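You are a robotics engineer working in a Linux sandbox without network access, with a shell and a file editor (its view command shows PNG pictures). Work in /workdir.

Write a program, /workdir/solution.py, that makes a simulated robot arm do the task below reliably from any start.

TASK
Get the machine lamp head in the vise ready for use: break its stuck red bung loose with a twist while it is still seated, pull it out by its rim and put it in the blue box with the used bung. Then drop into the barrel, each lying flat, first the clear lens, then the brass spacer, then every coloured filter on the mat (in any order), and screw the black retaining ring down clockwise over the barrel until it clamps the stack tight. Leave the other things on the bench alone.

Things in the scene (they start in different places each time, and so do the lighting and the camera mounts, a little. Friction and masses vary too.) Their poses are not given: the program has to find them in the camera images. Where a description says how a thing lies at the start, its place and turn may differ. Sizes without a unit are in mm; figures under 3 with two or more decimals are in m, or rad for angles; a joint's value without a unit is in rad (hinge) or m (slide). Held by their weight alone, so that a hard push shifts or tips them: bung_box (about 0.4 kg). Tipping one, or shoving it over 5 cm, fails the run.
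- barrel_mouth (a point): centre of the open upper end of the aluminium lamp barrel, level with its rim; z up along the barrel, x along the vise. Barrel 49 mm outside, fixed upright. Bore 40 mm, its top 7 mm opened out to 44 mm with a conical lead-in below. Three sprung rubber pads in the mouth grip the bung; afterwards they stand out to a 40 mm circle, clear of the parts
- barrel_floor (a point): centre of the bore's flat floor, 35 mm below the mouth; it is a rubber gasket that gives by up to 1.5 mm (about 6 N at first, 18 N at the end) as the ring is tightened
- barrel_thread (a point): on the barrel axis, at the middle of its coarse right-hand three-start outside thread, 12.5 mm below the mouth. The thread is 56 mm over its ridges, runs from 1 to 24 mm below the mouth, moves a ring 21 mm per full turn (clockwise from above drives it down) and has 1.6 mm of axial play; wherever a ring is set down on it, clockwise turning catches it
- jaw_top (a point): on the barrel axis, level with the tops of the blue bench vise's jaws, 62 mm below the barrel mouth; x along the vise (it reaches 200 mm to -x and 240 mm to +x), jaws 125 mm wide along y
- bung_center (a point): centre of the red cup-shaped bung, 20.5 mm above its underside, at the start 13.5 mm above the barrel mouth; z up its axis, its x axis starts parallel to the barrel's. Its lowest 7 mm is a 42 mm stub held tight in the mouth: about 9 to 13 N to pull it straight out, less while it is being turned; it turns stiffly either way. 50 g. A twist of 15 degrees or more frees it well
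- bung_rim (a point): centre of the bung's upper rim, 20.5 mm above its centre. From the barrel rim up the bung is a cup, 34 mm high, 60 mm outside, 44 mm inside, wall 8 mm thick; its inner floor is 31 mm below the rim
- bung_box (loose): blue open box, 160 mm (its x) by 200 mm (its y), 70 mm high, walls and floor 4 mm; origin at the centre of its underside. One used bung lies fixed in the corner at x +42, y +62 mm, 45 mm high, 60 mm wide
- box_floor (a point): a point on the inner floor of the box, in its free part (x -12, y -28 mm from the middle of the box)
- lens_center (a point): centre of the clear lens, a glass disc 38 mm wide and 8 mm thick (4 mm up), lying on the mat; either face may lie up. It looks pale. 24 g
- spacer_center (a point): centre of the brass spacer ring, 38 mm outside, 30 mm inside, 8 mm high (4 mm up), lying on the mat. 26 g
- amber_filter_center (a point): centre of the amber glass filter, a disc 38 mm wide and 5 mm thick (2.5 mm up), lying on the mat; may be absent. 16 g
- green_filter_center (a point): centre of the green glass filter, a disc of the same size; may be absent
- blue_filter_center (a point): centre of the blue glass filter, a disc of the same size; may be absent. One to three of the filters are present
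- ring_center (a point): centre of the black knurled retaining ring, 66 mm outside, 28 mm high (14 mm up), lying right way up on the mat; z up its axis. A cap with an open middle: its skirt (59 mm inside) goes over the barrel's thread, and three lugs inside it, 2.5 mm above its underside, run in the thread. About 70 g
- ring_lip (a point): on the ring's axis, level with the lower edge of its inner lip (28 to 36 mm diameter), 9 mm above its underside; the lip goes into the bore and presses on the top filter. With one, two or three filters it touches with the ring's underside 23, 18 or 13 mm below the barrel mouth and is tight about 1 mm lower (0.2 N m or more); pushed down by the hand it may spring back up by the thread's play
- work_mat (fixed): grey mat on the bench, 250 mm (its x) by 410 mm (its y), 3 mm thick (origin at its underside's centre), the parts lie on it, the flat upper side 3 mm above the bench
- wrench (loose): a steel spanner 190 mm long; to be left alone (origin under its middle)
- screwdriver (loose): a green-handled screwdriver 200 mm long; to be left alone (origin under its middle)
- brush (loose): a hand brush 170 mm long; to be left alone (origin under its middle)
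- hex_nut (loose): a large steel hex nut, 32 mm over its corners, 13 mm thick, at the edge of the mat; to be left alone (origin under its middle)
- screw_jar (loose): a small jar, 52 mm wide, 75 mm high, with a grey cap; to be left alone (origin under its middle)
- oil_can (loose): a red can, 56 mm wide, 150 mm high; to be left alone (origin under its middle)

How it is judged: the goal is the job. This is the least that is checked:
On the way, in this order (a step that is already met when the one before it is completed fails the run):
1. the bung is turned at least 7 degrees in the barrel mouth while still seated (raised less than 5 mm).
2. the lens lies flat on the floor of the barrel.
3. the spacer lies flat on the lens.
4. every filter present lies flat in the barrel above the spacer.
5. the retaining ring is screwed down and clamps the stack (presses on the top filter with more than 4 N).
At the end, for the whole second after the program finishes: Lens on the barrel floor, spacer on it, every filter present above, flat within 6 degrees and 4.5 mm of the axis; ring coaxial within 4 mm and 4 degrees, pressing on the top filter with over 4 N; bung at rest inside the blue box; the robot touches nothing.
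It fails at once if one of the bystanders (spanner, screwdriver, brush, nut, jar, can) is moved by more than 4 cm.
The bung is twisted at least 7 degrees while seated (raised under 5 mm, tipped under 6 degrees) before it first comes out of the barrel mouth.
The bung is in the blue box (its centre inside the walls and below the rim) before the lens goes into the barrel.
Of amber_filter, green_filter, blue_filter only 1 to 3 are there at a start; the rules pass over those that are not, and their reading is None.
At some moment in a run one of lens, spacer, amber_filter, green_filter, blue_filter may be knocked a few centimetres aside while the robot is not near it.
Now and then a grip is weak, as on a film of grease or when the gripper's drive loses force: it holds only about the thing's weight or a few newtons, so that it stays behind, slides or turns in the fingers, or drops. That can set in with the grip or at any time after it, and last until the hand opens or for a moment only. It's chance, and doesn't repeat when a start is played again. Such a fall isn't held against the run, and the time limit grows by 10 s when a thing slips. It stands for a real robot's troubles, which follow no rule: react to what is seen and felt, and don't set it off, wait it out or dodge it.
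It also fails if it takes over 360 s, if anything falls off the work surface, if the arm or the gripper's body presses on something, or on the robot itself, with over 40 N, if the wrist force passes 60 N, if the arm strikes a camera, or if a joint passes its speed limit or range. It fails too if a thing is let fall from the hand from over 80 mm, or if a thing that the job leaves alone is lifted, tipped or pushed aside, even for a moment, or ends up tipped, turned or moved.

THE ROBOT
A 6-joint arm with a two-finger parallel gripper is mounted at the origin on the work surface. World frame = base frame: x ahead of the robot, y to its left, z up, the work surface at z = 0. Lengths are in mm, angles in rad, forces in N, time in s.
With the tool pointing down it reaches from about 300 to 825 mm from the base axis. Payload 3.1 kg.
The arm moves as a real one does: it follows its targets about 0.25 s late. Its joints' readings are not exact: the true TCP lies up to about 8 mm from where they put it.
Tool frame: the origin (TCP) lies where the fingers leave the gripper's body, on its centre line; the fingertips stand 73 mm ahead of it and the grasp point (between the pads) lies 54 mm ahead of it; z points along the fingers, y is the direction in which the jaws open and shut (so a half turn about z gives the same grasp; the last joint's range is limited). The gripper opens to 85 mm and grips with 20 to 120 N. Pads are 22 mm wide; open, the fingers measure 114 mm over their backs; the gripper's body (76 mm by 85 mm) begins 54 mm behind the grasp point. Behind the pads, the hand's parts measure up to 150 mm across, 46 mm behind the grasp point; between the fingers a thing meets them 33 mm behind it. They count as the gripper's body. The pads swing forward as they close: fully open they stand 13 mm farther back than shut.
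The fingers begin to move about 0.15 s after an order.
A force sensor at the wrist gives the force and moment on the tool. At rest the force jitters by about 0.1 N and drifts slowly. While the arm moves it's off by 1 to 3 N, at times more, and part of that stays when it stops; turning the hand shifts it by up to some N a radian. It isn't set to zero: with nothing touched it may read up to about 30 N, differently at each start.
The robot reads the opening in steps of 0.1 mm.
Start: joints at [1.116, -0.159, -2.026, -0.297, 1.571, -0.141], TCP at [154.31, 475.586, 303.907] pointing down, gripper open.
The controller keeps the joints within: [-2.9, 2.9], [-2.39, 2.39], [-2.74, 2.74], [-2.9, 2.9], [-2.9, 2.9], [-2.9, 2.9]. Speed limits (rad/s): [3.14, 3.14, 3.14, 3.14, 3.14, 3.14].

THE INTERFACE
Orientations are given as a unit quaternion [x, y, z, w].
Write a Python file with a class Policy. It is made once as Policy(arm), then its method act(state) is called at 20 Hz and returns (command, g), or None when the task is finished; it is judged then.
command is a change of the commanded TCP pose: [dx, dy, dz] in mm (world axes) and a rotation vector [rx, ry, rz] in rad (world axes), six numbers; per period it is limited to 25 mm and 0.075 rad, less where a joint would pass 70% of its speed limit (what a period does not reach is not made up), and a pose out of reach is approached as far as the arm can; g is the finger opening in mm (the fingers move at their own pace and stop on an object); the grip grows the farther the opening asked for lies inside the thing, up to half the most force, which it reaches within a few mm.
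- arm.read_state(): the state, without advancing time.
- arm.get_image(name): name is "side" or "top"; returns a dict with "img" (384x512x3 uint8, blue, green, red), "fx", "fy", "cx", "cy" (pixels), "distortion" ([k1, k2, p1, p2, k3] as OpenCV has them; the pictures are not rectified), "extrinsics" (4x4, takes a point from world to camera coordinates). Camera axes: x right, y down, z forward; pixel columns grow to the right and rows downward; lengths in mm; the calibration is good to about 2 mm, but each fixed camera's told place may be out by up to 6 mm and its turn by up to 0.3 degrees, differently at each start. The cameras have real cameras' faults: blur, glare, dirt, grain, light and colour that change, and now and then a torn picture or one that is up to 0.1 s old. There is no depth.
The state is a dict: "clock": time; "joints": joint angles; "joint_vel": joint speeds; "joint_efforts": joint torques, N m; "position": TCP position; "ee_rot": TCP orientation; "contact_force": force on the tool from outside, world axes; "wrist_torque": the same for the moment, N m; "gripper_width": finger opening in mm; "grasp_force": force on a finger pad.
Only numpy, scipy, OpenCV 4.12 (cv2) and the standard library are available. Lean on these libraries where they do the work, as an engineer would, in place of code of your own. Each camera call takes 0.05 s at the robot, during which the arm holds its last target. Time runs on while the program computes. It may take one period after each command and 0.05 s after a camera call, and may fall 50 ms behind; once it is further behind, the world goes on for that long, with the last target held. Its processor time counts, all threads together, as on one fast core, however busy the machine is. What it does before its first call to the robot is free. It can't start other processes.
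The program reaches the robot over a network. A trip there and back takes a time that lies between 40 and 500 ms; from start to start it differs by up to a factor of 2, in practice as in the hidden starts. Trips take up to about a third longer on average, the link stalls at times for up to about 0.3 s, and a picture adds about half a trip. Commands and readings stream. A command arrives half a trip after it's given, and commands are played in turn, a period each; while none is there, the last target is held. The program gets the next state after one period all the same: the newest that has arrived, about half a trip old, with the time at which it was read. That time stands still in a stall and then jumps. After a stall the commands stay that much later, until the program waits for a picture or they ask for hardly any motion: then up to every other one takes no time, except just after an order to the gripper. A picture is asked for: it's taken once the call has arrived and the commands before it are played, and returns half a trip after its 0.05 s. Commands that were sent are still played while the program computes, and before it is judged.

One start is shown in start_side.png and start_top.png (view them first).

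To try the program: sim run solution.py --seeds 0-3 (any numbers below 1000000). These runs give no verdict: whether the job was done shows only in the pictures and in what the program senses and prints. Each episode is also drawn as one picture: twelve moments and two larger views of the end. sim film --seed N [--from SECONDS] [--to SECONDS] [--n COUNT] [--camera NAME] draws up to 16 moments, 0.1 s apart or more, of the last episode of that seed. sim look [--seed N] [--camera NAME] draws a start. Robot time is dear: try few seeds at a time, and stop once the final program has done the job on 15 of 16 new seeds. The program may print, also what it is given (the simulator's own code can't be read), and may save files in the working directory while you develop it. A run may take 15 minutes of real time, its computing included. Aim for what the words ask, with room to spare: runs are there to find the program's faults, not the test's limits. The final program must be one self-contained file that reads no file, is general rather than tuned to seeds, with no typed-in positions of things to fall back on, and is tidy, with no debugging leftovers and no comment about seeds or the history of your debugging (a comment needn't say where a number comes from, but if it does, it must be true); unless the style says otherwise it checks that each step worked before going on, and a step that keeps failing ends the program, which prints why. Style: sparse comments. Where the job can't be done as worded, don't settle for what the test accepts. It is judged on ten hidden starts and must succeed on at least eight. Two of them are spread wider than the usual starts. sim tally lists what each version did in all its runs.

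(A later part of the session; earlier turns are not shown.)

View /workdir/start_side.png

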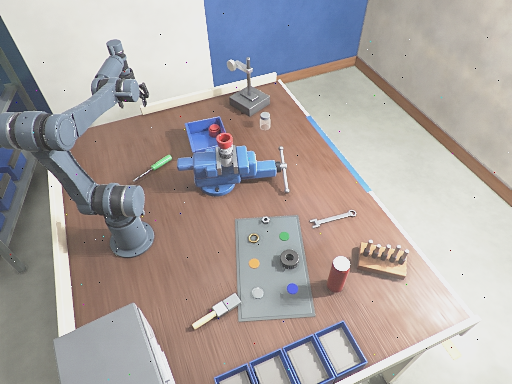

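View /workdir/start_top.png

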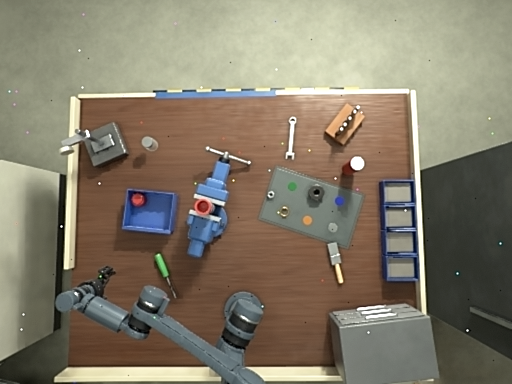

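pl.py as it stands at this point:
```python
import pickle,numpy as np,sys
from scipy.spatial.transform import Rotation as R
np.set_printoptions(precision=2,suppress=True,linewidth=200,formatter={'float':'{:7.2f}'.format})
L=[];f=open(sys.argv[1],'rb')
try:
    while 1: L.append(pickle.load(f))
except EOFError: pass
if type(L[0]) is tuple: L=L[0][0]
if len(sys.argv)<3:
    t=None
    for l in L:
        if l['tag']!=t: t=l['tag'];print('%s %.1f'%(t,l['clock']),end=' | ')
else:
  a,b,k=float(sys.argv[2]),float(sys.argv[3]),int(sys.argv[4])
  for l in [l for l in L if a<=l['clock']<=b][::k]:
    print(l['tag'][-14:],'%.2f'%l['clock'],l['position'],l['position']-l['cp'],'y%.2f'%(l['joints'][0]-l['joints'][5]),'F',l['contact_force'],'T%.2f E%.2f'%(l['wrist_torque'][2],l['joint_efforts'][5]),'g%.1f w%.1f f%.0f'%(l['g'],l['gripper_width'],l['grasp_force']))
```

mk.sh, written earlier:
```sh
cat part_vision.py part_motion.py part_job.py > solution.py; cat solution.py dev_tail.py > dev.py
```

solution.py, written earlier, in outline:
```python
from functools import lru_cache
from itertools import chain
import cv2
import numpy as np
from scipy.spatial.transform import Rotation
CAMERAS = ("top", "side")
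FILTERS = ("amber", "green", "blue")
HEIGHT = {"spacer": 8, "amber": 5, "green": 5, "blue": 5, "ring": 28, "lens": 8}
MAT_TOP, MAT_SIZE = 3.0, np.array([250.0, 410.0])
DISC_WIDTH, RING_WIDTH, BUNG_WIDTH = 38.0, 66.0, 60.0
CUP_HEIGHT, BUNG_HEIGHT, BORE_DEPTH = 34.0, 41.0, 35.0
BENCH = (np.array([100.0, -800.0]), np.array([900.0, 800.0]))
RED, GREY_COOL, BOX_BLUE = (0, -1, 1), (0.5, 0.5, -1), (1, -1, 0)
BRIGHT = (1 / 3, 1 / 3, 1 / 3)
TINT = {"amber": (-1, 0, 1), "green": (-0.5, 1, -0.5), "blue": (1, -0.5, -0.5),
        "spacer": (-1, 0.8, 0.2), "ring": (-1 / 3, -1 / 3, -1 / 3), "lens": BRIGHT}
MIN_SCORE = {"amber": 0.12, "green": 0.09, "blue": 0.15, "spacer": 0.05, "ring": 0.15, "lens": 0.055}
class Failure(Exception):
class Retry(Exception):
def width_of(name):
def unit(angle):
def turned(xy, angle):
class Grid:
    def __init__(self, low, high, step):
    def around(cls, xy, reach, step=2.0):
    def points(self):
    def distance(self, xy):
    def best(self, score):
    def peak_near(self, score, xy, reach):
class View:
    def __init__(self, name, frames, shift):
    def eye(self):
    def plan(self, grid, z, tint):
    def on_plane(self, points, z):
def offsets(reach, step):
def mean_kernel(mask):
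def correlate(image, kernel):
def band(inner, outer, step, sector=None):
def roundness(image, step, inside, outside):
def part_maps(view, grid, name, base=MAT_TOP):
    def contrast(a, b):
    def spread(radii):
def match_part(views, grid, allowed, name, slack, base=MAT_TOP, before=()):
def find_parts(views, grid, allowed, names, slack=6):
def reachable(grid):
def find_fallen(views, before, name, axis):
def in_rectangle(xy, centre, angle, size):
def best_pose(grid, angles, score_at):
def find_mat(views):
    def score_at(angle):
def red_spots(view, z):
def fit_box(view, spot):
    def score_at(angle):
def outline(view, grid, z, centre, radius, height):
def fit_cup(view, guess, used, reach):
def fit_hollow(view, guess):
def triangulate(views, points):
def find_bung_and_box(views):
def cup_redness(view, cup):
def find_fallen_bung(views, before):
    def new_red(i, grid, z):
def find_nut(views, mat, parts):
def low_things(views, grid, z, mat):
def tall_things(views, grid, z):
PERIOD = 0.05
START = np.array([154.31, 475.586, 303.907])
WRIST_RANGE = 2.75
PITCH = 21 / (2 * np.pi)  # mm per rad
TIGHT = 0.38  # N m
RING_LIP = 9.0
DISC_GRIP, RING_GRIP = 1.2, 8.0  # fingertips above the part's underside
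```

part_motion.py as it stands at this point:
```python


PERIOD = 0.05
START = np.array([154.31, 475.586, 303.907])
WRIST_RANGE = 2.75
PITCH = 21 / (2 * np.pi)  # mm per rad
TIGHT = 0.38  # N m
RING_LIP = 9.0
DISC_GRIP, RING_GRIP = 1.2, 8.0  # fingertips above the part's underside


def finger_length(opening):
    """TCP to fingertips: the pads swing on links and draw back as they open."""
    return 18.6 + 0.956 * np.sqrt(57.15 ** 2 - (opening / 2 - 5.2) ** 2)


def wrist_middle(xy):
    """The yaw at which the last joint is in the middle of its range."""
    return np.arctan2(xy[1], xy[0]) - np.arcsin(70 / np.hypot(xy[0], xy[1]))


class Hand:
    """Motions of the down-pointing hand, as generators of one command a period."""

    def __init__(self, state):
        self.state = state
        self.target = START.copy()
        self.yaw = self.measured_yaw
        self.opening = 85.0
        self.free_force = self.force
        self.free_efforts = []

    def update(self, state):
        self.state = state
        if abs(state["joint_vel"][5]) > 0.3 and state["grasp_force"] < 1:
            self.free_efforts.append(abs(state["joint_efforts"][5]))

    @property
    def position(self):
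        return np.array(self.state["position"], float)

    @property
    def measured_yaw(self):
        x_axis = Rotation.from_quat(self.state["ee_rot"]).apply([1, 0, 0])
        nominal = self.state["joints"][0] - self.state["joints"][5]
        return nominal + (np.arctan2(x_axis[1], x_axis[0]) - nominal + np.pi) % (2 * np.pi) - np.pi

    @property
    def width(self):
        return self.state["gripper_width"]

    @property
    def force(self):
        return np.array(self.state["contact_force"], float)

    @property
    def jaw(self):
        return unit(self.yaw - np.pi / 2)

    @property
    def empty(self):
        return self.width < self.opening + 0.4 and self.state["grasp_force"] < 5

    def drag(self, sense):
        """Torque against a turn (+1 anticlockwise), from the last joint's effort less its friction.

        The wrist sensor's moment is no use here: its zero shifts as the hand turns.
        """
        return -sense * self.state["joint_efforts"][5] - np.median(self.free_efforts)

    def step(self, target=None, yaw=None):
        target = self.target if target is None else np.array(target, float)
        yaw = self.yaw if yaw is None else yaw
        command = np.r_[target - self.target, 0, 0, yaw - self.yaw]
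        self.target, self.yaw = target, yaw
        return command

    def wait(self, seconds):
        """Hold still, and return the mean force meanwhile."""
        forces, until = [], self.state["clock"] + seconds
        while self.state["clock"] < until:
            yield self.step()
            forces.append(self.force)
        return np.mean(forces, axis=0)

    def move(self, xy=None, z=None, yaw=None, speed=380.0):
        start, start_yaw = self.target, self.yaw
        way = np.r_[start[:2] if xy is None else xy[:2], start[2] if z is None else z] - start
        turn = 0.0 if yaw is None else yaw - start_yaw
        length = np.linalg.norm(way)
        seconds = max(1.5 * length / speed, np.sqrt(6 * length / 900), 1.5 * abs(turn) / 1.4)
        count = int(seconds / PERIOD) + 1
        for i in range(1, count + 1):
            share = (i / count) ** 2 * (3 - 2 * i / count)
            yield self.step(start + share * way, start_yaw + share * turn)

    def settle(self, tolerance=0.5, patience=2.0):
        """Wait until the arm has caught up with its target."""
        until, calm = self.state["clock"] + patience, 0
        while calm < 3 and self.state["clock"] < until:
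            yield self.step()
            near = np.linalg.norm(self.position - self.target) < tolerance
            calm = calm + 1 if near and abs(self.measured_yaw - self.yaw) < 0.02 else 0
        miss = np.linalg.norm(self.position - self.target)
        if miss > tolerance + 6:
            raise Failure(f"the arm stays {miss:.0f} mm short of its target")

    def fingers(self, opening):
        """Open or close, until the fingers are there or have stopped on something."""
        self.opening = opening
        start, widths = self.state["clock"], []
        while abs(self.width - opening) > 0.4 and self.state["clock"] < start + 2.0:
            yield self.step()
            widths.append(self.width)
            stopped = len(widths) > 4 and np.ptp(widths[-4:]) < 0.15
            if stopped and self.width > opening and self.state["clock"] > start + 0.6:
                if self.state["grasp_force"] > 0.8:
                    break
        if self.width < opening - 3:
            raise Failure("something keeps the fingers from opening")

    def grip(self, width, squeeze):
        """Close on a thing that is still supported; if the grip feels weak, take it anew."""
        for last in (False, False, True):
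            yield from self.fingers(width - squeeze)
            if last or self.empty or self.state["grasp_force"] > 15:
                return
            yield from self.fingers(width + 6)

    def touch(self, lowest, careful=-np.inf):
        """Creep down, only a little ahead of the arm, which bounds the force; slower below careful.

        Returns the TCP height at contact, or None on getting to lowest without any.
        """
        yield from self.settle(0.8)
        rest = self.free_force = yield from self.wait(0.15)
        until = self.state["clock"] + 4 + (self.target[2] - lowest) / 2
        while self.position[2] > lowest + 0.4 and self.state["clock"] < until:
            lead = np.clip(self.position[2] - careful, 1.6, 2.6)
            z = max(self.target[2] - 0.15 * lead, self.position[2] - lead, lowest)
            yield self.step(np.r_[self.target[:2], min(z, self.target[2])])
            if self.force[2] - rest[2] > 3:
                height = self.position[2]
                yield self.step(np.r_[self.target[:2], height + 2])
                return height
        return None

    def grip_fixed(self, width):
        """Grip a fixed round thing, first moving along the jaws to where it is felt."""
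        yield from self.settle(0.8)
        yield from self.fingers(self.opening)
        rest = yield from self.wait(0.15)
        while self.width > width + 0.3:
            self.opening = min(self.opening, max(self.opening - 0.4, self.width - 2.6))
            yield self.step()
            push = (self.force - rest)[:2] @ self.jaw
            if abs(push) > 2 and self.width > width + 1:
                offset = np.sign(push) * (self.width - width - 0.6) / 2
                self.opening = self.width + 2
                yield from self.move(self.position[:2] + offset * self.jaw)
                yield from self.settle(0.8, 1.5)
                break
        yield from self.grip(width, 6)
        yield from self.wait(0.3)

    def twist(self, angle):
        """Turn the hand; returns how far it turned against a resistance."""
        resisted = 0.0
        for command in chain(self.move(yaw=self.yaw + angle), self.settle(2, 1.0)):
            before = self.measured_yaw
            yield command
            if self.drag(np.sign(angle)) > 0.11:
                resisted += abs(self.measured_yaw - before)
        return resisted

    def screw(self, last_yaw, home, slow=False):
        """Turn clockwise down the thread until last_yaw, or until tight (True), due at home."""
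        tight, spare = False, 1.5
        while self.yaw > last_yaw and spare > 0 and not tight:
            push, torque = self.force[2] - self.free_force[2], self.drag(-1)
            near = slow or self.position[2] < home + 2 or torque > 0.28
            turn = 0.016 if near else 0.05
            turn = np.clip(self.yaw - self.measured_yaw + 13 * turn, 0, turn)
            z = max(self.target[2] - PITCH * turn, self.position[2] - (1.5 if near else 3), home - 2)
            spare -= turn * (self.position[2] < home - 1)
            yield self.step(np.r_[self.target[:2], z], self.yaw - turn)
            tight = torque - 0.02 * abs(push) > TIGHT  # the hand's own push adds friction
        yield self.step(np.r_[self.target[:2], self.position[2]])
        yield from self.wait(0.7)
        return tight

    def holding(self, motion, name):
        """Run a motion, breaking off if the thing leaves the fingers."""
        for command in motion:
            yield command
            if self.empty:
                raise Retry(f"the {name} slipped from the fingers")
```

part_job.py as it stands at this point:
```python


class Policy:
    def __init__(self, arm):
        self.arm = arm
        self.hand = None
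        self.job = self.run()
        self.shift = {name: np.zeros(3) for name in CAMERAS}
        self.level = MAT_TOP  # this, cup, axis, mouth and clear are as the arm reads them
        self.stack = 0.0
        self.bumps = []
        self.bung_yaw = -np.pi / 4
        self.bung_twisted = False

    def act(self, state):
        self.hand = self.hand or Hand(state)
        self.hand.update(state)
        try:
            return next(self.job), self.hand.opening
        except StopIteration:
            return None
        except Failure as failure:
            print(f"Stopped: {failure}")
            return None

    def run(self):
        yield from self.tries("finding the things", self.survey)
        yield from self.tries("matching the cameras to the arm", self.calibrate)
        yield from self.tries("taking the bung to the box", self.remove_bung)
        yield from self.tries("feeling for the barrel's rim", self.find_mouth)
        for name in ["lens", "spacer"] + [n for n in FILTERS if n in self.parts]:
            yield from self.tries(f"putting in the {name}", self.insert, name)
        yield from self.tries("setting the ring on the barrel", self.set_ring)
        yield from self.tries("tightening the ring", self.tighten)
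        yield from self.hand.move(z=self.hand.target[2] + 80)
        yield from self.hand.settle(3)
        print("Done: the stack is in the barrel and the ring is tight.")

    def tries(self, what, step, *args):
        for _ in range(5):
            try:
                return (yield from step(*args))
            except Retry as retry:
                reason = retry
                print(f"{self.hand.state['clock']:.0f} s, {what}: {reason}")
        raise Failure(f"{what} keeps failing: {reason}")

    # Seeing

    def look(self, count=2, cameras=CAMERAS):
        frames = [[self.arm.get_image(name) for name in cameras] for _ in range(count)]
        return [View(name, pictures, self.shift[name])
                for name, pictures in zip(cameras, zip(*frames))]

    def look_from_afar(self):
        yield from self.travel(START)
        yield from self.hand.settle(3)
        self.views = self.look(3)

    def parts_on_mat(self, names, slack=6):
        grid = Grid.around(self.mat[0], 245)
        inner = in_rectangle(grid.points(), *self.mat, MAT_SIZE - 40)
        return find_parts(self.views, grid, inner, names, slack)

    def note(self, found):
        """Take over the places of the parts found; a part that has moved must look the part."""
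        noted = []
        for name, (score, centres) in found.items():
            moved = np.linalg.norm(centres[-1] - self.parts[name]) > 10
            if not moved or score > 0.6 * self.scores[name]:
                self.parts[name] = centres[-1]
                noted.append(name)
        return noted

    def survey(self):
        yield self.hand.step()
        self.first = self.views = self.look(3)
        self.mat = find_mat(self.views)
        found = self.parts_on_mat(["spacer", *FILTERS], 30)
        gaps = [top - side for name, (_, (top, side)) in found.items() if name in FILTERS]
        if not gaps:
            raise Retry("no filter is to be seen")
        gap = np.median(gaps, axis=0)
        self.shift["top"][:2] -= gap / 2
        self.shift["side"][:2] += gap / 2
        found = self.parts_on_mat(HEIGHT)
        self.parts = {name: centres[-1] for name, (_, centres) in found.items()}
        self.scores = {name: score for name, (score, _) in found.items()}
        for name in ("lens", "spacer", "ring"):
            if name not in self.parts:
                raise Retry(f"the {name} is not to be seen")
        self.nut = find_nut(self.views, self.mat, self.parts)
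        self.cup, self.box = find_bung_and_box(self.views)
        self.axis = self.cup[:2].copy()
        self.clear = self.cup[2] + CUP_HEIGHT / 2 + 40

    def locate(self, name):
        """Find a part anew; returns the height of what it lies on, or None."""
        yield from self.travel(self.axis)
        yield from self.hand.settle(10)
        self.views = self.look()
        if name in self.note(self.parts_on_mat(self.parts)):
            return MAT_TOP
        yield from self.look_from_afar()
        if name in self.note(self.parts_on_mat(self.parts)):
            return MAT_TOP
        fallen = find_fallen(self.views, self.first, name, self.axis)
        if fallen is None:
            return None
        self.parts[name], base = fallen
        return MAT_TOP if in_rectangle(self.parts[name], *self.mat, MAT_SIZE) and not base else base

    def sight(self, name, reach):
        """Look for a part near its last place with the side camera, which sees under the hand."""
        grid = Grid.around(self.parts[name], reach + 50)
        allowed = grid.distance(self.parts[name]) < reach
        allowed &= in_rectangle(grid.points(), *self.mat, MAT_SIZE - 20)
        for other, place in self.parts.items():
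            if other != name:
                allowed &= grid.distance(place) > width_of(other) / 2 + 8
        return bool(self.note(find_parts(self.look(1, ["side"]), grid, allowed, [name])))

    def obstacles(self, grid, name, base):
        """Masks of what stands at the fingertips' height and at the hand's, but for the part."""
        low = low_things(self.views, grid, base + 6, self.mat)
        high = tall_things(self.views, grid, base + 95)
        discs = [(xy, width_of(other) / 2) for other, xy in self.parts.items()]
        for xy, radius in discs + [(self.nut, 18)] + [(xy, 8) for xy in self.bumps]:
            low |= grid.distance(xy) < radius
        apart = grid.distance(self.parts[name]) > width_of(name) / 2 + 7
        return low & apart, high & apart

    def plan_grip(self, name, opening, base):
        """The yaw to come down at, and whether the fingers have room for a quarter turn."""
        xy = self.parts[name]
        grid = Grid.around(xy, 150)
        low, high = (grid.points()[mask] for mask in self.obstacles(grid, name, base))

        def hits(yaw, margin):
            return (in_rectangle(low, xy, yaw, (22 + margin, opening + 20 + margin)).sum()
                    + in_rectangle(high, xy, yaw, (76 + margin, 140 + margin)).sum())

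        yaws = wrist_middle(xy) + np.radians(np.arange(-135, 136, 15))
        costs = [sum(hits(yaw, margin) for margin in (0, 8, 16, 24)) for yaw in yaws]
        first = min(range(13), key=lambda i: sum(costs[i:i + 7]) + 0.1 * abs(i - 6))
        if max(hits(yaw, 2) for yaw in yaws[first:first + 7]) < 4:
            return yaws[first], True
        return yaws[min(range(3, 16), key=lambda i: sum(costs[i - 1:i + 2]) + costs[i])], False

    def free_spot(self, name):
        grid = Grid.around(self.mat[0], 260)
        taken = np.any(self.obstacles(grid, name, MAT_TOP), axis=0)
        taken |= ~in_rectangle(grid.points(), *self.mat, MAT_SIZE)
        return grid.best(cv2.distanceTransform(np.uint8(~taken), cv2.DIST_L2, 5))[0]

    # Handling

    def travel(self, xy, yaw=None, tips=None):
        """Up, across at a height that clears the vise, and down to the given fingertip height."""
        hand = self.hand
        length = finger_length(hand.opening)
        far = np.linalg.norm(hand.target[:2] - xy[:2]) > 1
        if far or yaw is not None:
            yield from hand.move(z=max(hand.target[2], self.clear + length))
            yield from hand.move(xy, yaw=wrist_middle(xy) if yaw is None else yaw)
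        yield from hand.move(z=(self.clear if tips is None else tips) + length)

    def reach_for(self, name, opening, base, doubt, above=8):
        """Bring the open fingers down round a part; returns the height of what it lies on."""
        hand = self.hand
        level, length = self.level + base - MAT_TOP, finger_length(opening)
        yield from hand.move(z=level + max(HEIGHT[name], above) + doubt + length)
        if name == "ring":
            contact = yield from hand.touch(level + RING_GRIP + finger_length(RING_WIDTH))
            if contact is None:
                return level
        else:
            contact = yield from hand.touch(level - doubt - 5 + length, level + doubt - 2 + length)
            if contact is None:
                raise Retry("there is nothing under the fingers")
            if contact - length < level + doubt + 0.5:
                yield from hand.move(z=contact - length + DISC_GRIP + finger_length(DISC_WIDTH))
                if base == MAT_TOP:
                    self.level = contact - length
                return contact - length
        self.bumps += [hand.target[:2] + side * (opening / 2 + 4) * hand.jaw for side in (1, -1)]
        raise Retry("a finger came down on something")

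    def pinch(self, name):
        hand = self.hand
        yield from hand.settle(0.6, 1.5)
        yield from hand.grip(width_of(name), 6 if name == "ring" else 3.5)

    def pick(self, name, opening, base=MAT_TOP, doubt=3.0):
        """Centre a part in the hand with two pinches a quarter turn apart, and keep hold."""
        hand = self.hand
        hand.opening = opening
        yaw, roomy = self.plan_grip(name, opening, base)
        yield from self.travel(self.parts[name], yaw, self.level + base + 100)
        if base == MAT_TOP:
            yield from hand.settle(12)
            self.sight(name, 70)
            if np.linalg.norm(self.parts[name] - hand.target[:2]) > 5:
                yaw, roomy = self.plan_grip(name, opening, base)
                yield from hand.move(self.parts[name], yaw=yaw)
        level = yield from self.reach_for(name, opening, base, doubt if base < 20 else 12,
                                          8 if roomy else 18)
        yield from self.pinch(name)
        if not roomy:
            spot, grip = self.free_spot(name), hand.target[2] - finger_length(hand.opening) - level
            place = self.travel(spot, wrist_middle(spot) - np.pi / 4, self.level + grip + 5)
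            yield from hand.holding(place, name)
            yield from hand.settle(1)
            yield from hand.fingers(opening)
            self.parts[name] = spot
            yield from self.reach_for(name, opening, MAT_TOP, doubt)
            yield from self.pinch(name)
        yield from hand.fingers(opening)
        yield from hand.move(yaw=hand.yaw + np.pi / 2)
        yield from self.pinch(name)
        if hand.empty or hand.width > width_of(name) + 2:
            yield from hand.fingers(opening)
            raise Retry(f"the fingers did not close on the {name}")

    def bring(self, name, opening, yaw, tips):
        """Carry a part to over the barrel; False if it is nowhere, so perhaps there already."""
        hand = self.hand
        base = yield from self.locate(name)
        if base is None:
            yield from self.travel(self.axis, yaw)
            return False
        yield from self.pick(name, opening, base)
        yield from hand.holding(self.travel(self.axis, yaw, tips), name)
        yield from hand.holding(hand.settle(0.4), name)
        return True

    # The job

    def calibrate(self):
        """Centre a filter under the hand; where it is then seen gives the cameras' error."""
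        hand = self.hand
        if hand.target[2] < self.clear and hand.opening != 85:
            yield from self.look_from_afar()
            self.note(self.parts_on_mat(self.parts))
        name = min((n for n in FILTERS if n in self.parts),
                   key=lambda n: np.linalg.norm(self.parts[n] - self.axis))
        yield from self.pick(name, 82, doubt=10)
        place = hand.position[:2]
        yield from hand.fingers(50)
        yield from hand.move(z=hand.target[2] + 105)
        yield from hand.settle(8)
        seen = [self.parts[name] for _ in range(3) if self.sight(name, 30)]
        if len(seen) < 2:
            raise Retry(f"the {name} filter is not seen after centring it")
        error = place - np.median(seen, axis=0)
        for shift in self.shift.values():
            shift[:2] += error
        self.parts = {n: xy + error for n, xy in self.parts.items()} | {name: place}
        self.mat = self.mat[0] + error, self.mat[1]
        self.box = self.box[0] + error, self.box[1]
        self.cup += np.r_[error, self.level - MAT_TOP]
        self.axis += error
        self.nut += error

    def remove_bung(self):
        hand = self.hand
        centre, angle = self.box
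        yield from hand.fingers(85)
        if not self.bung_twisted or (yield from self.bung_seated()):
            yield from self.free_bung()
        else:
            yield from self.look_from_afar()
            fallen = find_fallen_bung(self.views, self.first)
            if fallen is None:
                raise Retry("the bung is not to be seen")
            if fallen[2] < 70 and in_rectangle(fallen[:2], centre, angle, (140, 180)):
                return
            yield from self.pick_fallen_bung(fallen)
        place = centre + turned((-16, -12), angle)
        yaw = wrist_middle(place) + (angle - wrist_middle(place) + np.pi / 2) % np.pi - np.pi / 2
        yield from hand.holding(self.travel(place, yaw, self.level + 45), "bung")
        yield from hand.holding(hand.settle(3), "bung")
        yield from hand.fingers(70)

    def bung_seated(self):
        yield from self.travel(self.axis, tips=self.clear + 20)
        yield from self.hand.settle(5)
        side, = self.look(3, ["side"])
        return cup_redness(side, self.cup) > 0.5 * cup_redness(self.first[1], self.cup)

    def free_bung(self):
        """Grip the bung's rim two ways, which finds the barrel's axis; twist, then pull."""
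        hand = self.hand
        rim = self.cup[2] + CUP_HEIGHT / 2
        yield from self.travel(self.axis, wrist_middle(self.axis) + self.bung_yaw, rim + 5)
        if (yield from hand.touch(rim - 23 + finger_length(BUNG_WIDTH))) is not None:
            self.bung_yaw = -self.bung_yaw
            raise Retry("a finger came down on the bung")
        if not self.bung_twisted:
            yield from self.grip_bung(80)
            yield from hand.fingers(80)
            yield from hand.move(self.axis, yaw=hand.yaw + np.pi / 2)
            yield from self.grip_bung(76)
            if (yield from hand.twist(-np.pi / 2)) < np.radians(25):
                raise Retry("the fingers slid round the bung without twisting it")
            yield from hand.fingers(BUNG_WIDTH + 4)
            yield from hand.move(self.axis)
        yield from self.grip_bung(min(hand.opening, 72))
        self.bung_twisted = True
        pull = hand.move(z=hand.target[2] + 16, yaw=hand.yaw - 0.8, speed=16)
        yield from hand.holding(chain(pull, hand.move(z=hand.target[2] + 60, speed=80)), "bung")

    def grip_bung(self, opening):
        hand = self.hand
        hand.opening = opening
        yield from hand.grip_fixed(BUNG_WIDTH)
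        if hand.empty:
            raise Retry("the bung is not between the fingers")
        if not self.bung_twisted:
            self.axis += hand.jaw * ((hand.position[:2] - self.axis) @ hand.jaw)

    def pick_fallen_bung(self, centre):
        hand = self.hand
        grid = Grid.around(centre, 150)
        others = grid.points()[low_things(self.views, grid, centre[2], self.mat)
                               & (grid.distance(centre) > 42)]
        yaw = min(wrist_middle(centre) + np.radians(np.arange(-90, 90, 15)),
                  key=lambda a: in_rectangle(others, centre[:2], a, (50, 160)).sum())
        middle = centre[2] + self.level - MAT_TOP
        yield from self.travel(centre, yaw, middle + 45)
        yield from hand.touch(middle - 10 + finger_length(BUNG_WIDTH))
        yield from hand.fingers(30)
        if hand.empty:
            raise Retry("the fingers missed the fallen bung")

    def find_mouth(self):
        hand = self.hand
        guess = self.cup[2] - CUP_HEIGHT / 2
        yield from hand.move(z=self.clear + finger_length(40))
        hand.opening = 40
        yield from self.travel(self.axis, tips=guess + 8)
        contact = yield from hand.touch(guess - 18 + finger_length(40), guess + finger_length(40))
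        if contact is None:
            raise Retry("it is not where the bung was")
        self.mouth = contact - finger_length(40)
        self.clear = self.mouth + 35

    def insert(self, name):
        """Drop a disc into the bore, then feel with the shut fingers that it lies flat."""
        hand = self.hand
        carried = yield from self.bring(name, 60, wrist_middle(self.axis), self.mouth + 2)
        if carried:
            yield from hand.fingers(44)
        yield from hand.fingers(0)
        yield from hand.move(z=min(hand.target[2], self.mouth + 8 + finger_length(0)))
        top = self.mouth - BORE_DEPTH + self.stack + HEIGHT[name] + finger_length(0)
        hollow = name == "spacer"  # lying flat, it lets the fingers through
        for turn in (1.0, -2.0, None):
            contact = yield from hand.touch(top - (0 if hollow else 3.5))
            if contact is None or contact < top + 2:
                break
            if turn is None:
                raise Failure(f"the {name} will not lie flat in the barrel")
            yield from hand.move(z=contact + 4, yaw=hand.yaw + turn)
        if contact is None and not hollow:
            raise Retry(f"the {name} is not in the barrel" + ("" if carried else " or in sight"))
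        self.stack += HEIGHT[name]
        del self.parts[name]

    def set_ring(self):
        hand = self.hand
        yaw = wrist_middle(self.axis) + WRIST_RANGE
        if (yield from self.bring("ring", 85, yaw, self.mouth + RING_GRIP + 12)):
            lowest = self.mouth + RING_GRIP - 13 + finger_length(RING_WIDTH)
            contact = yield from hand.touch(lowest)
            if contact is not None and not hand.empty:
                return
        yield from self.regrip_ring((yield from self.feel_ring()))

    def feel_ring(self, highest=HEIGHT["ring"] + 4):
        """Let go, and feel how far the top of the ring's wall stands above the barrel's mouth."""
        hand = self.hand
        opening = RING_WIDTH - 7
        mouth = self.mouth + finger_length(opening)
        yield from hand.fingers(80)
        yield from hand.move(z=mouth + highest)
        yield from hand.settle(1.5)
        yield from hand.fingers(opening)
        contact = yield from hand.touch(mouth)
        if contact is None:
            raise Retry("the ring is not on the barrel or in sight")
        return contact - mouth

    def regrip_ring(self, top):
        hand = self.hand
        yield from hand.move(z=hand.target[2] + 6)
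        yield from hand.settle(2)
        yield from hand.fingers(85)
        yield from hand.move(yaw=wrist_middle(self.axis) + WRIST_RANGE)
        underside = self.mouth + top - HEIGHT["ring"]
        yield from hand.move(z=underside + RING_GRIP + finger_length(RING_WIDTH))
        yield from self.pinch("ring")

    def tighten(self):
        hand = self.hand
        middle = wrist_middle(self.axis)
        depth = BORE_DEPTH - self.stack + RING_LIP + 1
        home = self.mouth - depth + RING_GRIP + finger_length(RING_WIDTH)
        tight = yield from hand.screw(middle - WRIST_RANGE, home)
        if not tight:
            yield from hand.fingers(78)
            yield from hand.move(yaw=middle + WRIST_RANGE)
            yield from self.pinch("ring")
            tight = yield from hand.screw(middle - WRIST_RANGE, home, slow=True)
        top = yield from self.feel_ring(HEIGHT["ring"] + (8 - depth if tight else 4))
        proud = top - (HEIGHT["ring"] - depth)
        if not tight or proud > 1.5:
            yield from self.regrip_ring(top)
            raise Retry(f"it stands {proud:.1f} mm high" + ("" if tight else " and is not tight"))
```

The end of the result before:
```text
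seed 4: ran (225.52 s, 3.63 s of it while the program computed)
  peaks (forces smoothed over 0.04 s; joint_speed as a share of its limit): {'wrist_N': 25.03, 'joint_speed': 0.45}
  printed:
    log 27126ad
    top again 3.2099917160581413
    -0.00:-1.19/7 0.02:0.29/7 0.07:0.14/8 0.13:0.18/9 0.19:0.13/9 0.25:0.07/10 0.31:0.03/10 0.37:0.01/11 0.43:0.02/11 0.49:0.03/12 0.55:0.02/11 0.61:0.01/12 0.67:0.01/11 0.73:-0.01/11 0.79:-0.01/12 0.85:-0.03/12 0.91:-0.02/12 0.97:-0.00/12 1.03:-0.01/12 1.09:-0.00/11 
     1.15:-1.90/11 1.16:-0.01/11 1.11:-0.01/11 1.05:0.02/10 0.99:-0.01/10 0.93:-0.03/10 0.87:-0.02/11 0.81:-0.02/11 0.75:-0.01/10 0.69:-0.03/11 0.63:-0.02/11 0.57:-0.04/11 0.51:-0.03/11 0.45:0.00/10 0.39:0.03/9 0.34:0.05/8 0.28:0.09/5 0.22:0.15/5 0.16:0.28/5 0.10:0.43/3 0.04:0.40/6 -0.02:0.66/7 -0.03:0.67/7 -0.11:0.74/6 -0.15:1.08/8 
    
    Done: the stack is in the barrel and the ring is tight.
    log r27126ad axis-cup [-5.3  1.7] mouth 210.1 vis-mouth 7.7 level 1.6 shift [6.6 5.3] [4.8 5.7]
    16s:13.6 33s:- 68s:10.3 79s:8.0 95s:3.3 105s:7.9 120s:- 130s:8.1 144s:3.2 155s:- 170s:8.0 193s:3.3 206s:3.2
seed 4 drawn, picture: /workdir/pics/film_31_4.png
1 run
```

```bash
cd /workdir; sed -i 's/proud > 1.5/proud > 0.5/' part_job.py; sh mk.sh; sim run dev.py --seeds 6-9
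```

```text
seed 6: ran (206.08 s, 3.86 s of it while the program computed)
  peaks (forces smoothed over 0.04 s; joint_speed as a share of its limit): {'wrist_N': 22.61, 'joint_speed': 0.52}
  printed:
    log 274354d
    128 s, putting in the blue: the blue slipped from the fingers
    Done: the stack is in the barrel and the ring is tight.
    log r274354d axis-cup [-1.8 -1.7] mouth 210.2 vis-mouth 4.1 level 1.7 shift [1.1 9.1] [-4.8  2.2]
    16s:13.6 32s:- 63s:13.9 73s:8.0 88s:3.2 98s:8.0 113s:- 122s:8.1 139s:8.0 153s:3.1 163s:- 177s:11.4 203s:4.3
seed 7: ran (238.71 s, 5.1 s of it while the program computed)
  peaks (forces smoothed over 0.04 s; joint_speed as a share of its limit): {'wrist_N': 24.2, 'joint_speed': 0.59}
  printed:
    log 2743500
    Done: the stack is in the barrel and the ring is tight.
    log r2743500 axis-cup [-0.8  2.6] mouth 210.4 vis-mouth 8.1 level 1.6 shift [-0.   7.4] [3.2 2.1]
    16s:13.7 33s:- 65s:9.9 76s:7.9 94s:3.2 105s:7.9 120s:- 132s:8.1 148s:3.2 158s:7.9 172s:2.7 183s:8.0 197s:3.0 208s:- 224s:5.8 236s:13.0
seed 8: ran (220.23 s, 4.3 s of it while the program computed)
  peaks (forces smoothed over 0.04 s; joint_speed as a share of its limit): {'wrist_N': 28.8, 'joint_speed': 0.44}
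  printed:
    log 2743534
    Done: the stack is in the barrel and the ring is tight.
    log r2743534 axis-cup [-5.8 -1.4] mouth 210.1 vis-mouth 0.7 level 1.7 shift [0.7 8.2] [ 3.  13.3]
    18s:13.6 36s:- 67s:17.3 78s:8.0 96s:3.1 108s:8.2 125s:- 136s:7.9 152s:3.1 163s:8.1 178s:3.0 189s:- 204s:7.5 217s:8.0
seed 9: ran (190.69 s, 3.59 s of it while the program computed)
  peaks (forces smoothed over 0.04 s; joint_speed as a share of its limit): {'wrist_N': 30.7, 'joint_speed': 0.5}
  printed:
    log 27435d2
    Done: the stack is in the barrel and the ring is tight.
    log r27435d2 axis-cup [-3.3  2.8] mouth 210.1 vis-mouth 6.4 level 1.4 shift [-6.5  1.7] [ 5.1 -0.3]
    15s:13.5 32s:- 64s:11.6 75s:8.2 92s:3.3 102s:7.9 116s:- 126s:7.8 140s:3.2 150s:- 164s:8.2 188s:3.6
seed 6 drawn, picture: /workdir/pics/film_35_6.png
seed 7 drawn, picture: /workdir/pics/film_35_7.png
seed 8 drawn, picture: /workdir/pics/film_35_8.png
seed 9 drawn, picture: /workdir/pics/film_35_9.png
4 run
```

```bash
cd /workdir; python3 pl.py data/r274354d.pkl 176.5 182.8 8;python3 pl.py data/r274354d.pkl 191 199.5 6; python3 pl.py data/r274354d.pkl 126.5 128.3 3
```

View /workdir/pics/film_35_6.png

```text
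ng.touch.touch 176.51 [ 557.82   91.23  282.98] [   0.18   -0.14    2.60] y2.79 F [  -3.16    5.90    1.72] T0.23 E-0.89 g60.0 w65.6 f67
tighten.screw 176.90 [ 558.17   91.26  282.68] [   0.52   -0.11   -1.19] y2.79 F [  -4.07    6.01    6.92] T0.24 E1.13 g60.0 w65.6 f67
tighten.screw 177.30 [ 557.74   91.29  281.88] [   0.10   -0.07   -0.65] y2.52 F [  -3.31    6.16    3.19] T0.26 E1.01 g60.0 w65.6 f67
tighten.screw 177.71 [ 557.63   91.20  281.46] [  -0.01   -0.16    0.26] y2.12 F [  -3.20    5.97   -0.26] T0.21 E0.96 g60.0 w65.6 f67
tighten.screw 178.11 [ 557.32   91.20  280.20] [  -0.33   -0.17    0.34] y1.72 F [  -2.86    7.77   -0.50] T0.15 E0.99 g60.0 w65.6 f67
tighten.screw 178.51 [ 557.28   91.21  278.80] [  -0.37   -0.16    0.28] y1.32 F [  -3.04    6.09    0.70] T0.07 E0.98 g60.0 w65.6 f67
tighten.screw 178.90 [ 557.28   91.19  277.48] [  -0.37   -0.17    0.30] y0.93 F [  -2.65    5.98   -1.11] T-0.02 E0.96 g60.0 w65.6 f67
tighten.screw 179.31 [ 557.28   91.19  276.13] [  -0.37   -0.17    0.28] y0.52 F [  -2.88    5.99   -1.37] T-0.09 E0.97 g60.0 w65.6 f67
tighten.screw 179.71 [ 557.27   91.20  274.80] [  -0.37   -0.16    0.29] y0.12 F [  -2.01    5.67   -0.16] T-0.17 E0.98 g60.0 w65.6 f67
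tighten.screw 180.09 [ 557.27   91.20  273.52] [  -0.37   -0.16    0.34] y-0.27 F [  -0.59    5.40   -0.83] T-0.20 E0.97 g60.0 w65.6 f67
tighten.screw 180.49 [ 557.27   91.20  272.17] [  -0.37   -0.17    0.34] y-0.67 F [  -2.41    5.67   -0.35] T-0.21 E0.98 g60.0 w65.6 f67
tighten.screw 180.90 [ 557.27   91.20  270.83] [  -0.38   -0.17    0.33] y-1.07 F [  -2.44    3.53   -0.11] T-0.17 E0.96 g60.0 w65.6 f67
tighten.screw 181.31 [ 557.27   91.20  269.48] [  -0.38   -0.16    0.31] y-1.48 F [  -2.18    6.11   -0.43] T-0.09 E0.97 g60.0 w65.6 f67
tighten.screw 181.70 [ 557.26   91.20  268.17] [  -0.38   -0.16    0.34] y-1.87 F [  -3.25    5.46   -0.77] T-0.01 E0.97 g60.0 w65.6 f67
tighten.screw 182.09 [ 557.27   91.20  266.86] [  -0.38   -0.17    0.37] y-2.26 F [  -2.40    5.50   -0.26] T0.06 E0.98 g60.0 w65.6 f67
ten.screw.wait 182.51 [ 557.25   91.20  265.50] [  -0.39   -0.17   -1.00] y-2.66 F [  -2.22    5.74    0.42] T0.15 E0.93 g60.0 w65.6 f67
h.grip.fingers 191.04 [ 557.72   91.22  266.69] [   0.07   -0.15    0.19] y2.79 F [  -3.17    6.01    0.67] T0.25 E-0.90 g60.0 w78.0 f0
h.grip.fingers 191.35 [ 558.07   90.92  267.63] [   0.43   -0.45    1.13] y2.79 F [  -3.01    6.09    0.67] T0.25 E-0.91 g60.0 w65.1 f66
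tighten.screw 191.66 [ 558.08   90.92  267.63] [   0.44   -0.45    1.40] y2.79 F [  -3.04    6.02    0.79] T0.25 E-0.78 g60.0 w65.1 f66
tighten.screw 191.96 [ 558.05   90.92  267.55] [   0.40   -0.44    1.50] y2.74 F [  -2.90    6.12    0.24] T0.24 E0.91 g60.0 w65.1 f66
tighten.screw 192.25 [ 558.03   90.92  267.49] [   0.39   -0.45    1.50] y2.65 F [  -3.19    6.61   -0.13] T0.23 E0.92 g60.0 w65.1 f66
tighten.screw 192.55 [ 558.03   90.92  267.50] [   0.39   -0.45    1.50] y2.56 F [  -3.14    6.59   -0.84] T0.24 E0.92 g60.0 w65.1 f66
tighten.screw 192.85 [ 558.03   90.92  267.49] [   0.39   -0.45    1.50] y2.46 F [  -3.08    6.60   -0.44] T0.24 E0.94 g60.0 w65.1 f66
tighten.screw 193.16 [ 558.03   90.92  267.49] [   0.39   -0.44    1.50] y2.36 F [  -3.23    5.58   -0.51] T0.24 E0.93 g60.0 w65.1 f66
tighten.screw 193.46 [ 558.03   90.92  267.49] [   0.39   -0.45    1.50] y2.27 F [  -2.68    5.62   -0.32] T0.22 E0.93 g60.0 w65.1 f66
tighten.screw 193.75 [ 557.99   90.94  267.37] [   0.34   -0.43    1.48] y2.17 F [  -2.17    6.79   -1.27] T0.23 E0.94 g60.0 w65.1 f66
tighten.screw 194.05 [ 557.93   91.05  267.23] [   0.29   -0.32    1.50] y2.09 F [  -2.92    6.27   -2.58] T0.23 E0.97 g60.0 w65.1 f67
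tighten.screw 194.36 [ 557.87   91.03  267.01] [   0.23   -0.34    1.41] y2.00 F [  -4.23    5.73   -4.09] T0.24 E0.97 g60.0 w65.1 f67
tighten.screw 194.65 [ 557.93   90.92  266.91] [   0.29   -0.44    1.50] y1.93 F [  -3.11    6.01   -6.20] T0.26 E1.01 g60.0 w65.1 f68
tighten.screw 194.95 [ 557.77   91.01  266.63] [   0.13   -0.36    1.50] y1.84 F [  -2.03    6.14   -6.15] T0.25 E1.02 g60.0 w65.1 f68
tighten.screw 195.25 [ 557.59   91.04  266.32] [  -0.05   -0.32    1.50] y1.74 F [  -2.16    6.05   -6.28] T0.25 E1.03 g60.0 w65.1 f68
tighten.screw 195.55 [ 557.65   91.03  266.03] [   0.01   -0.34    1.48] y1.64 F [  -2.36    5.61   -6.02] T0.24 E1.04 g60.0 w65.1 f68
tighten.screw 195.85 [ 557.63   90.99  265.71] [  -0.01   -0.38    1.47] y1.55 F [  -3.05    5.72   -4.72] T0.26 E1.10 g60.0 w65.1 f68
tighten.screw 196.15 [ 557.70   90.71  265.51] [   0.06   -0.65    1.48] y1.45 F [  -3.69    5.76   -5.24] T0.29 E1.14 g60.0 w65.1 f68
tighten.screw 196.46 [ 557.61   90.65  265.18] [  -0.04   -0.72    1.46] y1.35 F [  -2.87    5.78   -5.73] T0.30 E1.18 g60.0 w65.1 f68
tighten.screw 196.75 [ 557.64   90.65  264.97] [  -0.00   -0.72    1.50] y1.26 F [  -4.06    5.97   -4.40] T0.29 E1.18 g60.0 w65.1 f68
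tighten.screw 197.04 [ 557.68   90.61  264.76] [   0.04   -0.76    1.48] y1.17 F [  -5.02    5.58   -4.56] T0.35 E1.27 g60.0 w65.1 f68
tighten.screw 197.35 [ 557.54   90.65  264.39] [  -0.11   -0.71    1.43] y1.07 F [  -4.70    5.49   -4.48] T0.33 E1.28 g60.0 w65.1 f68
tighten.screw 197.65 [ 557.40   90.54  264.25] [  -0.24   -0.82    1.50] y0.98 F [  -7.55    4.61   -2.36] T0.28 E1.25 g60.0 w65.1 f68
ten.screw.wait 197.96 [ 557.47   90.44  263.98] [  -0.17   -0.92   -0.08] y0.88 F [  -8.23    3.38   -2.43] T0.58 E1.65 g60.0 w65.1 f68
ten.screw.wait 198.25 [ 557.44   90.26  263.93] [  -0.20   -1.10   -0.13] y0.79 F [ -12.19    3.49   -0.56] T0.67 E1.74 g60.0 w65.1 f68
ten.screw.wait 198.55 [ 557.47   90.32  263.99] [  -0.17   -1.05   -0.07] y0.75 F [ -11.36    4.37   -0.87] T0.31 E1.34 g60.0 w65.1 f68
l_ring.fingers 198.85 [ 557.47   90.35  263.98] [  -0.18   -1.02   -0.08] y0.75 F [ -11.01    4.59   -1.21] T0.14 E1.15 g80.0 w65.1 f68
feel_ring.move 199.15 [ 557.75   90.88  264.18] [   0.11   -0.48   -6.66] y0.74 F [  -2.41    6.29   -0.47] T-0.04 E0.81 g80.0 w80.0 f0
feel_ring.move 199.45 [ 556.25   91.42  262.67] [  -1.39    0.05  -27.55] y0.75 F [  -2.93    6.06   -0.76] T-0.05 E0.66 g80.0 w80.0 f0
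h.grip.fingers 126.50 [ 549.67 -163.72   74.54] [  -0.08    0.36    0.03] y1.15 F [  -2.56    6.27    0.91] T0.02 E-0.90 g34.5 w60.0 f0
h.grip.fingers 126.63 [ 549.67 -163.72   74.55] [  -0.08    0.36    0.04] y1.16 F [  -2.41    6.19    0.71] T0.03 E-0.91 g34.5 w60.0 f0
h.grip.fingers 126.80 [ 549.55 -163.67   74.38] [  -0.20    0.41   -0.13] y1.16 F [  -2.35    6.09    0.73] T0.04 E-0.88 g34.5 w43.1 f0
h.grip.fingers 126.94 [ 549.93 -163.82   74.84] [   0.18    0.26    0.33] y1.16 F [  -2.81    6.58    2.84] T0.02 E-0.88 g34.5 w35.2 f36
ng.travel.move 127.09 [ 549.93 -163.82   74.84] [   0.18    0.26   -3.75] y1.16 F [  -2.64    6.26    3.11] T0.02 E-0.90 g34.5 w35.2 f36
ng.travel.move 127.25 [ 549.86 -163.80   74.71] [   0.11    0.28  -23.27] y1.16 F [  -2.05    6.15    0.72] T0.02 E-0.89 g34.5 w37.9 f0
ng.travel.move 127.40 [ 549.37 -163.60   75.15] [  -0.38    0.48  -54.15] y1.16 F [  -2.41    6.34    0.00] T0.02 E-0.90 g34.5 w37.9 f0
te.travel.move 127.54 [ 549.11 -163.47   84.88] [  -0.64    0.61  -70.78] y1.16 F [  -2.81    6.26   -1.24] T0.02 E-0.90 g34.5 w34.7 f0
te.travel.move 127.70 [ 549.77 -163.78  108.52] [   0.02    0.30  -61.52] y1.16 F [  -2.49    6.28   -1.61] T0.03 E-0.91 g34.5 w34.4 f0
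te.travel.move 127.84 [ 550.79 -164.21  135.49] [   1.04   -0.13  -61.25] y1.16 F [  -1.81    6.80    0.96] T0.02 E-0.91 g34.5 w34.4 f0
te.travel.move 127.99 [ 550.05 -163.87  154.68] [   0.30    0.21  -75.39] y1.16 F [  -1.69    6.72    0.20] T0.03 E-0.90 g34.5 w34.4 f0
te.travel.move 128.14 [ 549.84 -163.80  176.12] [   0.09    0.28  -88.25] y1.16 F [  -3.48    5.44    2.19] T0.03 E-0.92 g34.5 w34.4 f0
te.travel.move 128.30 [ 550.18 -163.94  205.76] [   0.43    0.14  -88.15] y1.16 F [  -1.23    7.34   -0.31] T0.04 E-0.91 g34.5 w34.4 f0
```

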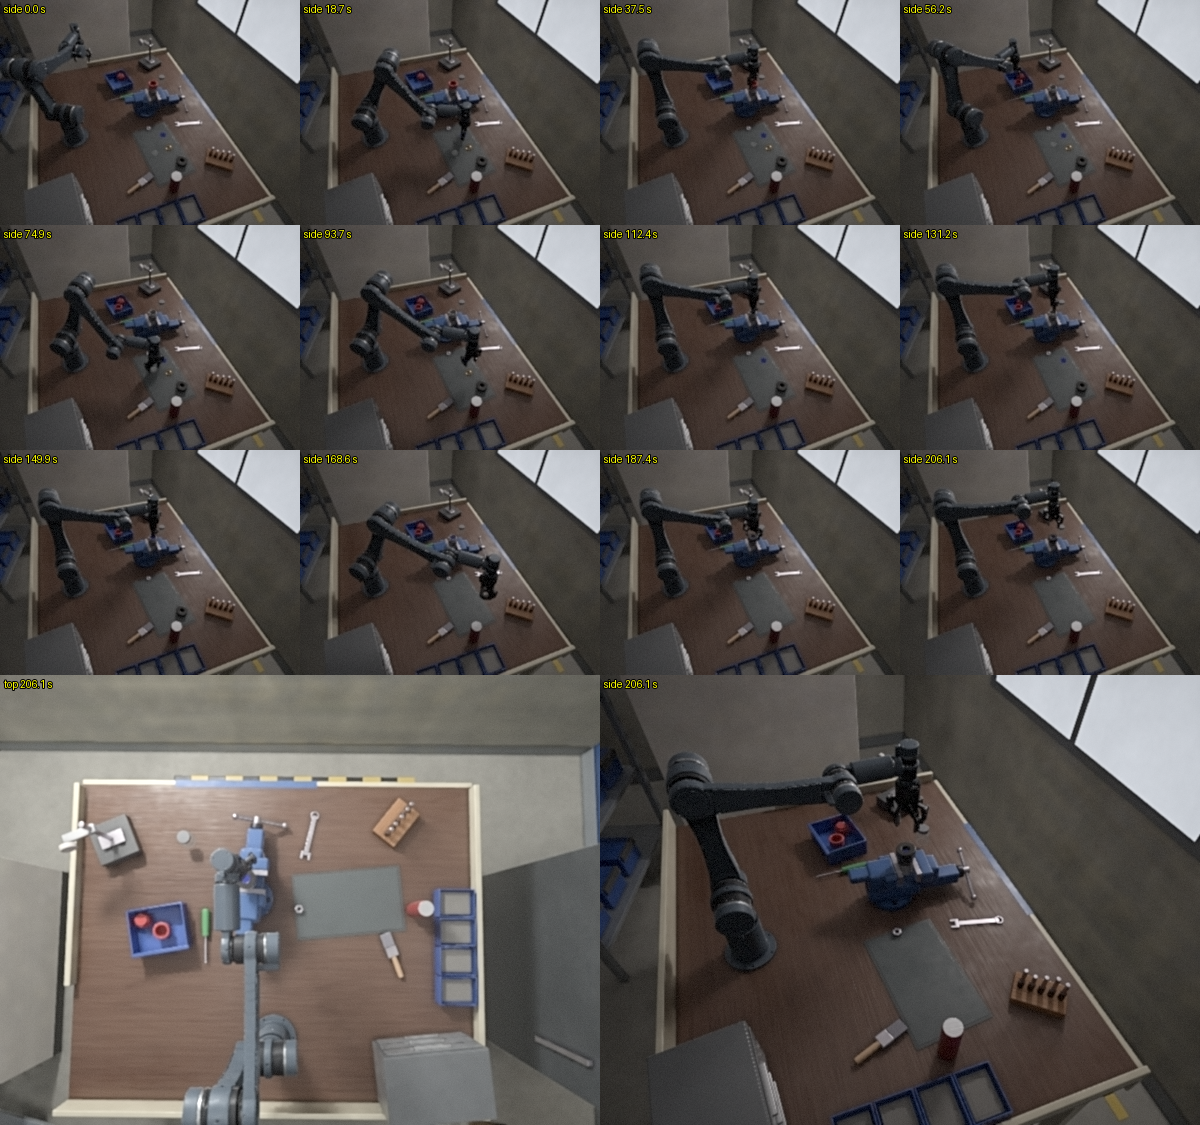

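```bash
cd /workdir; python3 - <<'E'
import pickle,glob
from solution import *
L,ims=pickle.load(open('data/e1.pkl','rb'))
st,(t,s)=ims[0]
def ray(f,uv):
    v=View('x',[f],np.zeros(3)); n=cv2.undistortPoints(np.float32([[uv]]),v.k,v.distortion)[0,0]; return v,v.eye+v.rot.T@np.r_[n,1]*1000
for a,b in(((487,387),(344,348)),((483,271),(463,295))):
    (v1,p1),(v2,p2)=ray(t,np.array(a)/1.6),ray(s,np.array(b)/1.6)
    P=triangulate([v1,v2],[p1,p2]); d=P-st['position']; print(P,turned(d[:2],-st['joints'][0]),d[2])
for f in sorted(glob.glob('data/g*.pkl')):
    ims,log=pickle.load(open(f,'rb'))
    W=[View(c,[i for n,i in ims if n==c],np.zeros(3)) for c in CAMERAS]
    cup,(c,a)=find_bung_and_box(W); p=c+turned((-16,-12),a)
    print(np.round(turned(cup[:2]-p,-wrist_middle(p))),end=' ')
E
```

```text
[ 304.87806911 -254.96891866  288.52996925] [-200.8267676  -135.79594965] 173.2580834897893
[ 547.18980014 -244.41730542  329.48756626] [ 2.78745671 -4.00991399] 214.21568050850706
[-184. -174.] [ -37. -311.] [-185.  -99.] [-157. -195.] [-167. -123.] [ -67. -364.] [-129. -228.] [  34. -320.] [-170. -214.] [-178. -337.] [ -16. -245.] [ -86. -213.] [  25. -323.] [-184. -225.] [ -98. -232.] [ -29. -306.]
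```

```bash
cd /workdir; python3 - <<'E'
s=open('part_motion.py').read()
a=s.index('    def move(');b=s.index('    def fingers')
s=s[:a]+'''    def move(self, xy=None, z=None, yaw=None, speed=380.0):
        """A smooth move, along an arc about the base."""
        xy = self.target if xy is None else xy
        start = np.r_[polar(self.target), self.target[2], self.yaw]
        way = np.r_[polar(xy), start[2] if z is None else z, start[3] if yaw is None else yaw] - start
        length = np.linalg.norm(way[:3] * [1, start[0] + way[0] / 2, 1])
        rates = length / speed, abs(way[3]) / 1.4, abs(way[3] - way[1]) / 1.7
        count = int(max(1.5 * max(rates), np.sqrt(6 * length / 900)) / PERIOD) + 1
        for part in np.arange(1, count + 1) / count:
            radius, bearing, z, yaw = start + way * part ** 2 * (3 - 2 * part)
            yield self.step(np.r_[radius * unit(bearing), z], yaw)

    def settle(self, tolerance=0.5, patience=2.0):
        """Wait until the arm has caught up with its target, or nearly so once patience is out."""
        start, calm = self.state["clock"], 0
        while calm < 3:
            yield self.step()
            miss, waited = np.linalg.norm(self.position - self.target), self.state["clock"] - start
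            calm = calm + 1 if miss < tolerance and abs(self.measured_yaw - self.yaw) < 0.02 else 0
            if waited > patience and miss < tolerance + 4:
                return
            if waited > patience + 4:
                raise Failure(f"the arm stays {miss:.0f} mm short of its target")

'''+s[b:]
s=s.replace('''def wrist_middle(xy):''','''def polar(xy):
    return np.hypot(xy[0], xy[1]), np.arctan2(xy[1], xy[0])


def wrist_middle(xy):''').replace('''    return np.arctan2(xy[1], xy[0]) - np.arcsin(70 / np.hypot(xy[0], xy[1]))''','''    radius, bearing = polar(xy)
    return bearing - np.arcsin(WRIST_OFFSET / radius)''').replace("WRIST_RANGE = 2.75\n","WRIST_RANGE, WRIST_OFFSET = 2.75, 70.0\n")
open('part_motion.py','w').write(s)

s=open('part_job.py').read()
s=s.replace("if hand.target[2] < self.clear and hand.opening != 85:","if not np.allclose(hand.target, START):")
a=s.index('    def bring');b=s.index('    # The job')
s=s[:a]+'''    def bring(self, name, opening, yaw, tips):
        """Carry a part to over the barrel (True); False if it may have fallen there by itself."""
        hand = self.hand
        base = yield from self.locate(name)
        if base is None:
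            yield from self.travel(self.axis, yaw)
            return False
        yield from self.pick(name, opening, base)
        try:
            yield from hand.holding(chain(self.travel(self.axis, yaw, tips), hand.settle(0.4)), name)
        except Retry:
            if np.linalg.norm(hand.position[:2] - self.axis) > 4:
                raise
            yield from hand.move(self.axis, yaw=yaw)
            return False
        return True

'''+s[b:]
s=s.replace('''        yield from hand.fingers(70)

''','''        yield from hand.fingers(70)
        yield from self.look_from_afar()
        seen = find_fallen_bung(self.views, self.first)
        if seen is not None and not self.in_box(self.views[0].on_plane(seen, 22)):
            raise Retry("the bung did not stay in the box")

    def in_box(self, xy):
        return in_rectangle(xy[:2], *self.box, (150, 190))

''').replace("fallen[2] < 70 and in_rectangle(fallen[:2], centre, angle, (140, 180))","fallen[2] < 80 and self.in_box(fallen)")
s=s.replace('''        yield from hand.move(z=self.clear + finger_length(40))
        hand.opening = 40''','''        hand.opening = 40''')
a=s.index('        yield from self.regrip_ring((yield');b=s.index('    def regrip_ring')
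s=s[:a]+'''        yield from self.feel_ring()

    def feel_ring(self):
        """Let go, and feel how far the top of the ring's wall stands above the barrel's mouth."""
        hand = self.hand
        opening = RING_WIDTH - 7
        mouth = self.mouth + finger_length(opening)
        yield from hand.fingers(80)
        yield from hand.move(z=mouth + HEIGHT["ring"] + 4)
        yield from hand.settle(1.5)
        yield from hand.fingers(opening)
        contact = yield from hand.touch(mouth)
        if contact is None:
            raise Retry("the ring is not on the barrel")
        self.ring_top = contact - mouth

'''+s[b:]
s=s.replace("def regrip_ring(self, top):","def regrip_ring(self):").replace('self.mouth + top - HEIGHT["ring"]','self.mouth + self.ring_top - HEIGHT["ring"]')
s=s.replace('''        tight = yield from hand.screw(middle - WRIST_RANGE, home)
''','''        if self.ring_top is not None:
            yield from self.regrip_ring()
        tight = yield from hand.screw(middle - WRIST_RANGE, home)
''')
a=s.index('        top = yield from self.feel_ring(HEIGHT')
s=s[:a]+'''        yield from self.feel_ring()
        proud = self.ring_top - (HEIGHT["ring"] - depth)
        if not tight or proud > 0.9:
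            raise Retry(f"it stands {proud:.1f} mm high" + ("" if tight else " and is not tight"))
'''
s=s.replace("        self.bung_twisted = False\n","        self.bung_twisted = False\n        self.ring_top = None\n")
s=s.replace('raise Retry(f"the {name} is not in the barrel" + ("" if carried else " or in sight"))','raise Retry(f"the {name} is not in the barrel")')
open('part_job.py','w').write(s)
E
cat > inject.py <<'E'
_Q=Policy
_hold=Hand.holding
def holding(s,m,name):
    s.carry=name
    try: yield from _hold(s,m,name)
    finally: s.carry=None
Hand.holding=holding
class Policy(_Q):
    plan=PLAN
    left=0
    def act(s,st):
        r=super().act(st); h=s.hand
        if r is None: return r
        n=getattr(h,'carry',None); n='filter' if n in FILTERS else n
        if n in s.plan:
            d=np.linalg.norm(h.target[:2]-s.axis)
            if (d>s.plan[n] if n=='bung' else d<s.plan[n]):
                print('inject',n,st['clock'],d); del s.plan[n]; s.left=12; s.w=h.width+6
        if s.left:
            s.left-=1
            if s.left<8: return r[0],s.w
        return r
E
sh mk.sh; (cat dev.py; echo "PLAN={'lens':150,'spacer':130}"; cat inject.py) > dev3.py; sim run dev3.py --seeds 10
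```

```text
seed 10: ran (171.51 s, 5.93 s of it while the program computed)
  peaks (forces smoothed over 0.04 s; joint_speed as a share of its limit): {'wrist_N': 43.56, 'joint_speed': 0.44}
  printed:
    log 27842b0
    inject lens 86.4167 140.10358337066393
    87 s, putting in the lens: the lens slipped from the fingers
    inject spacer 152.5167 120.4814419052049
    154 s, putting in the spacer: the spacer slipped from the fingers
    Stopped: the arm stays 18 mm short of its target
    log r27842b0 axis-cup [-6.1  3.3] mouth 210.2 vis-mouth 10.0 level 1.6 shift [2.8 4.6] [ 3.4 -3.1]
    17s:13.6 35s:- 69s:8.0 79s:8.0 106s:8.2 118s:8.0 134s:3.2 145s:8.0
seed 10 drawn, picture: /workdir/pics/film_36_10.png
1 run
```

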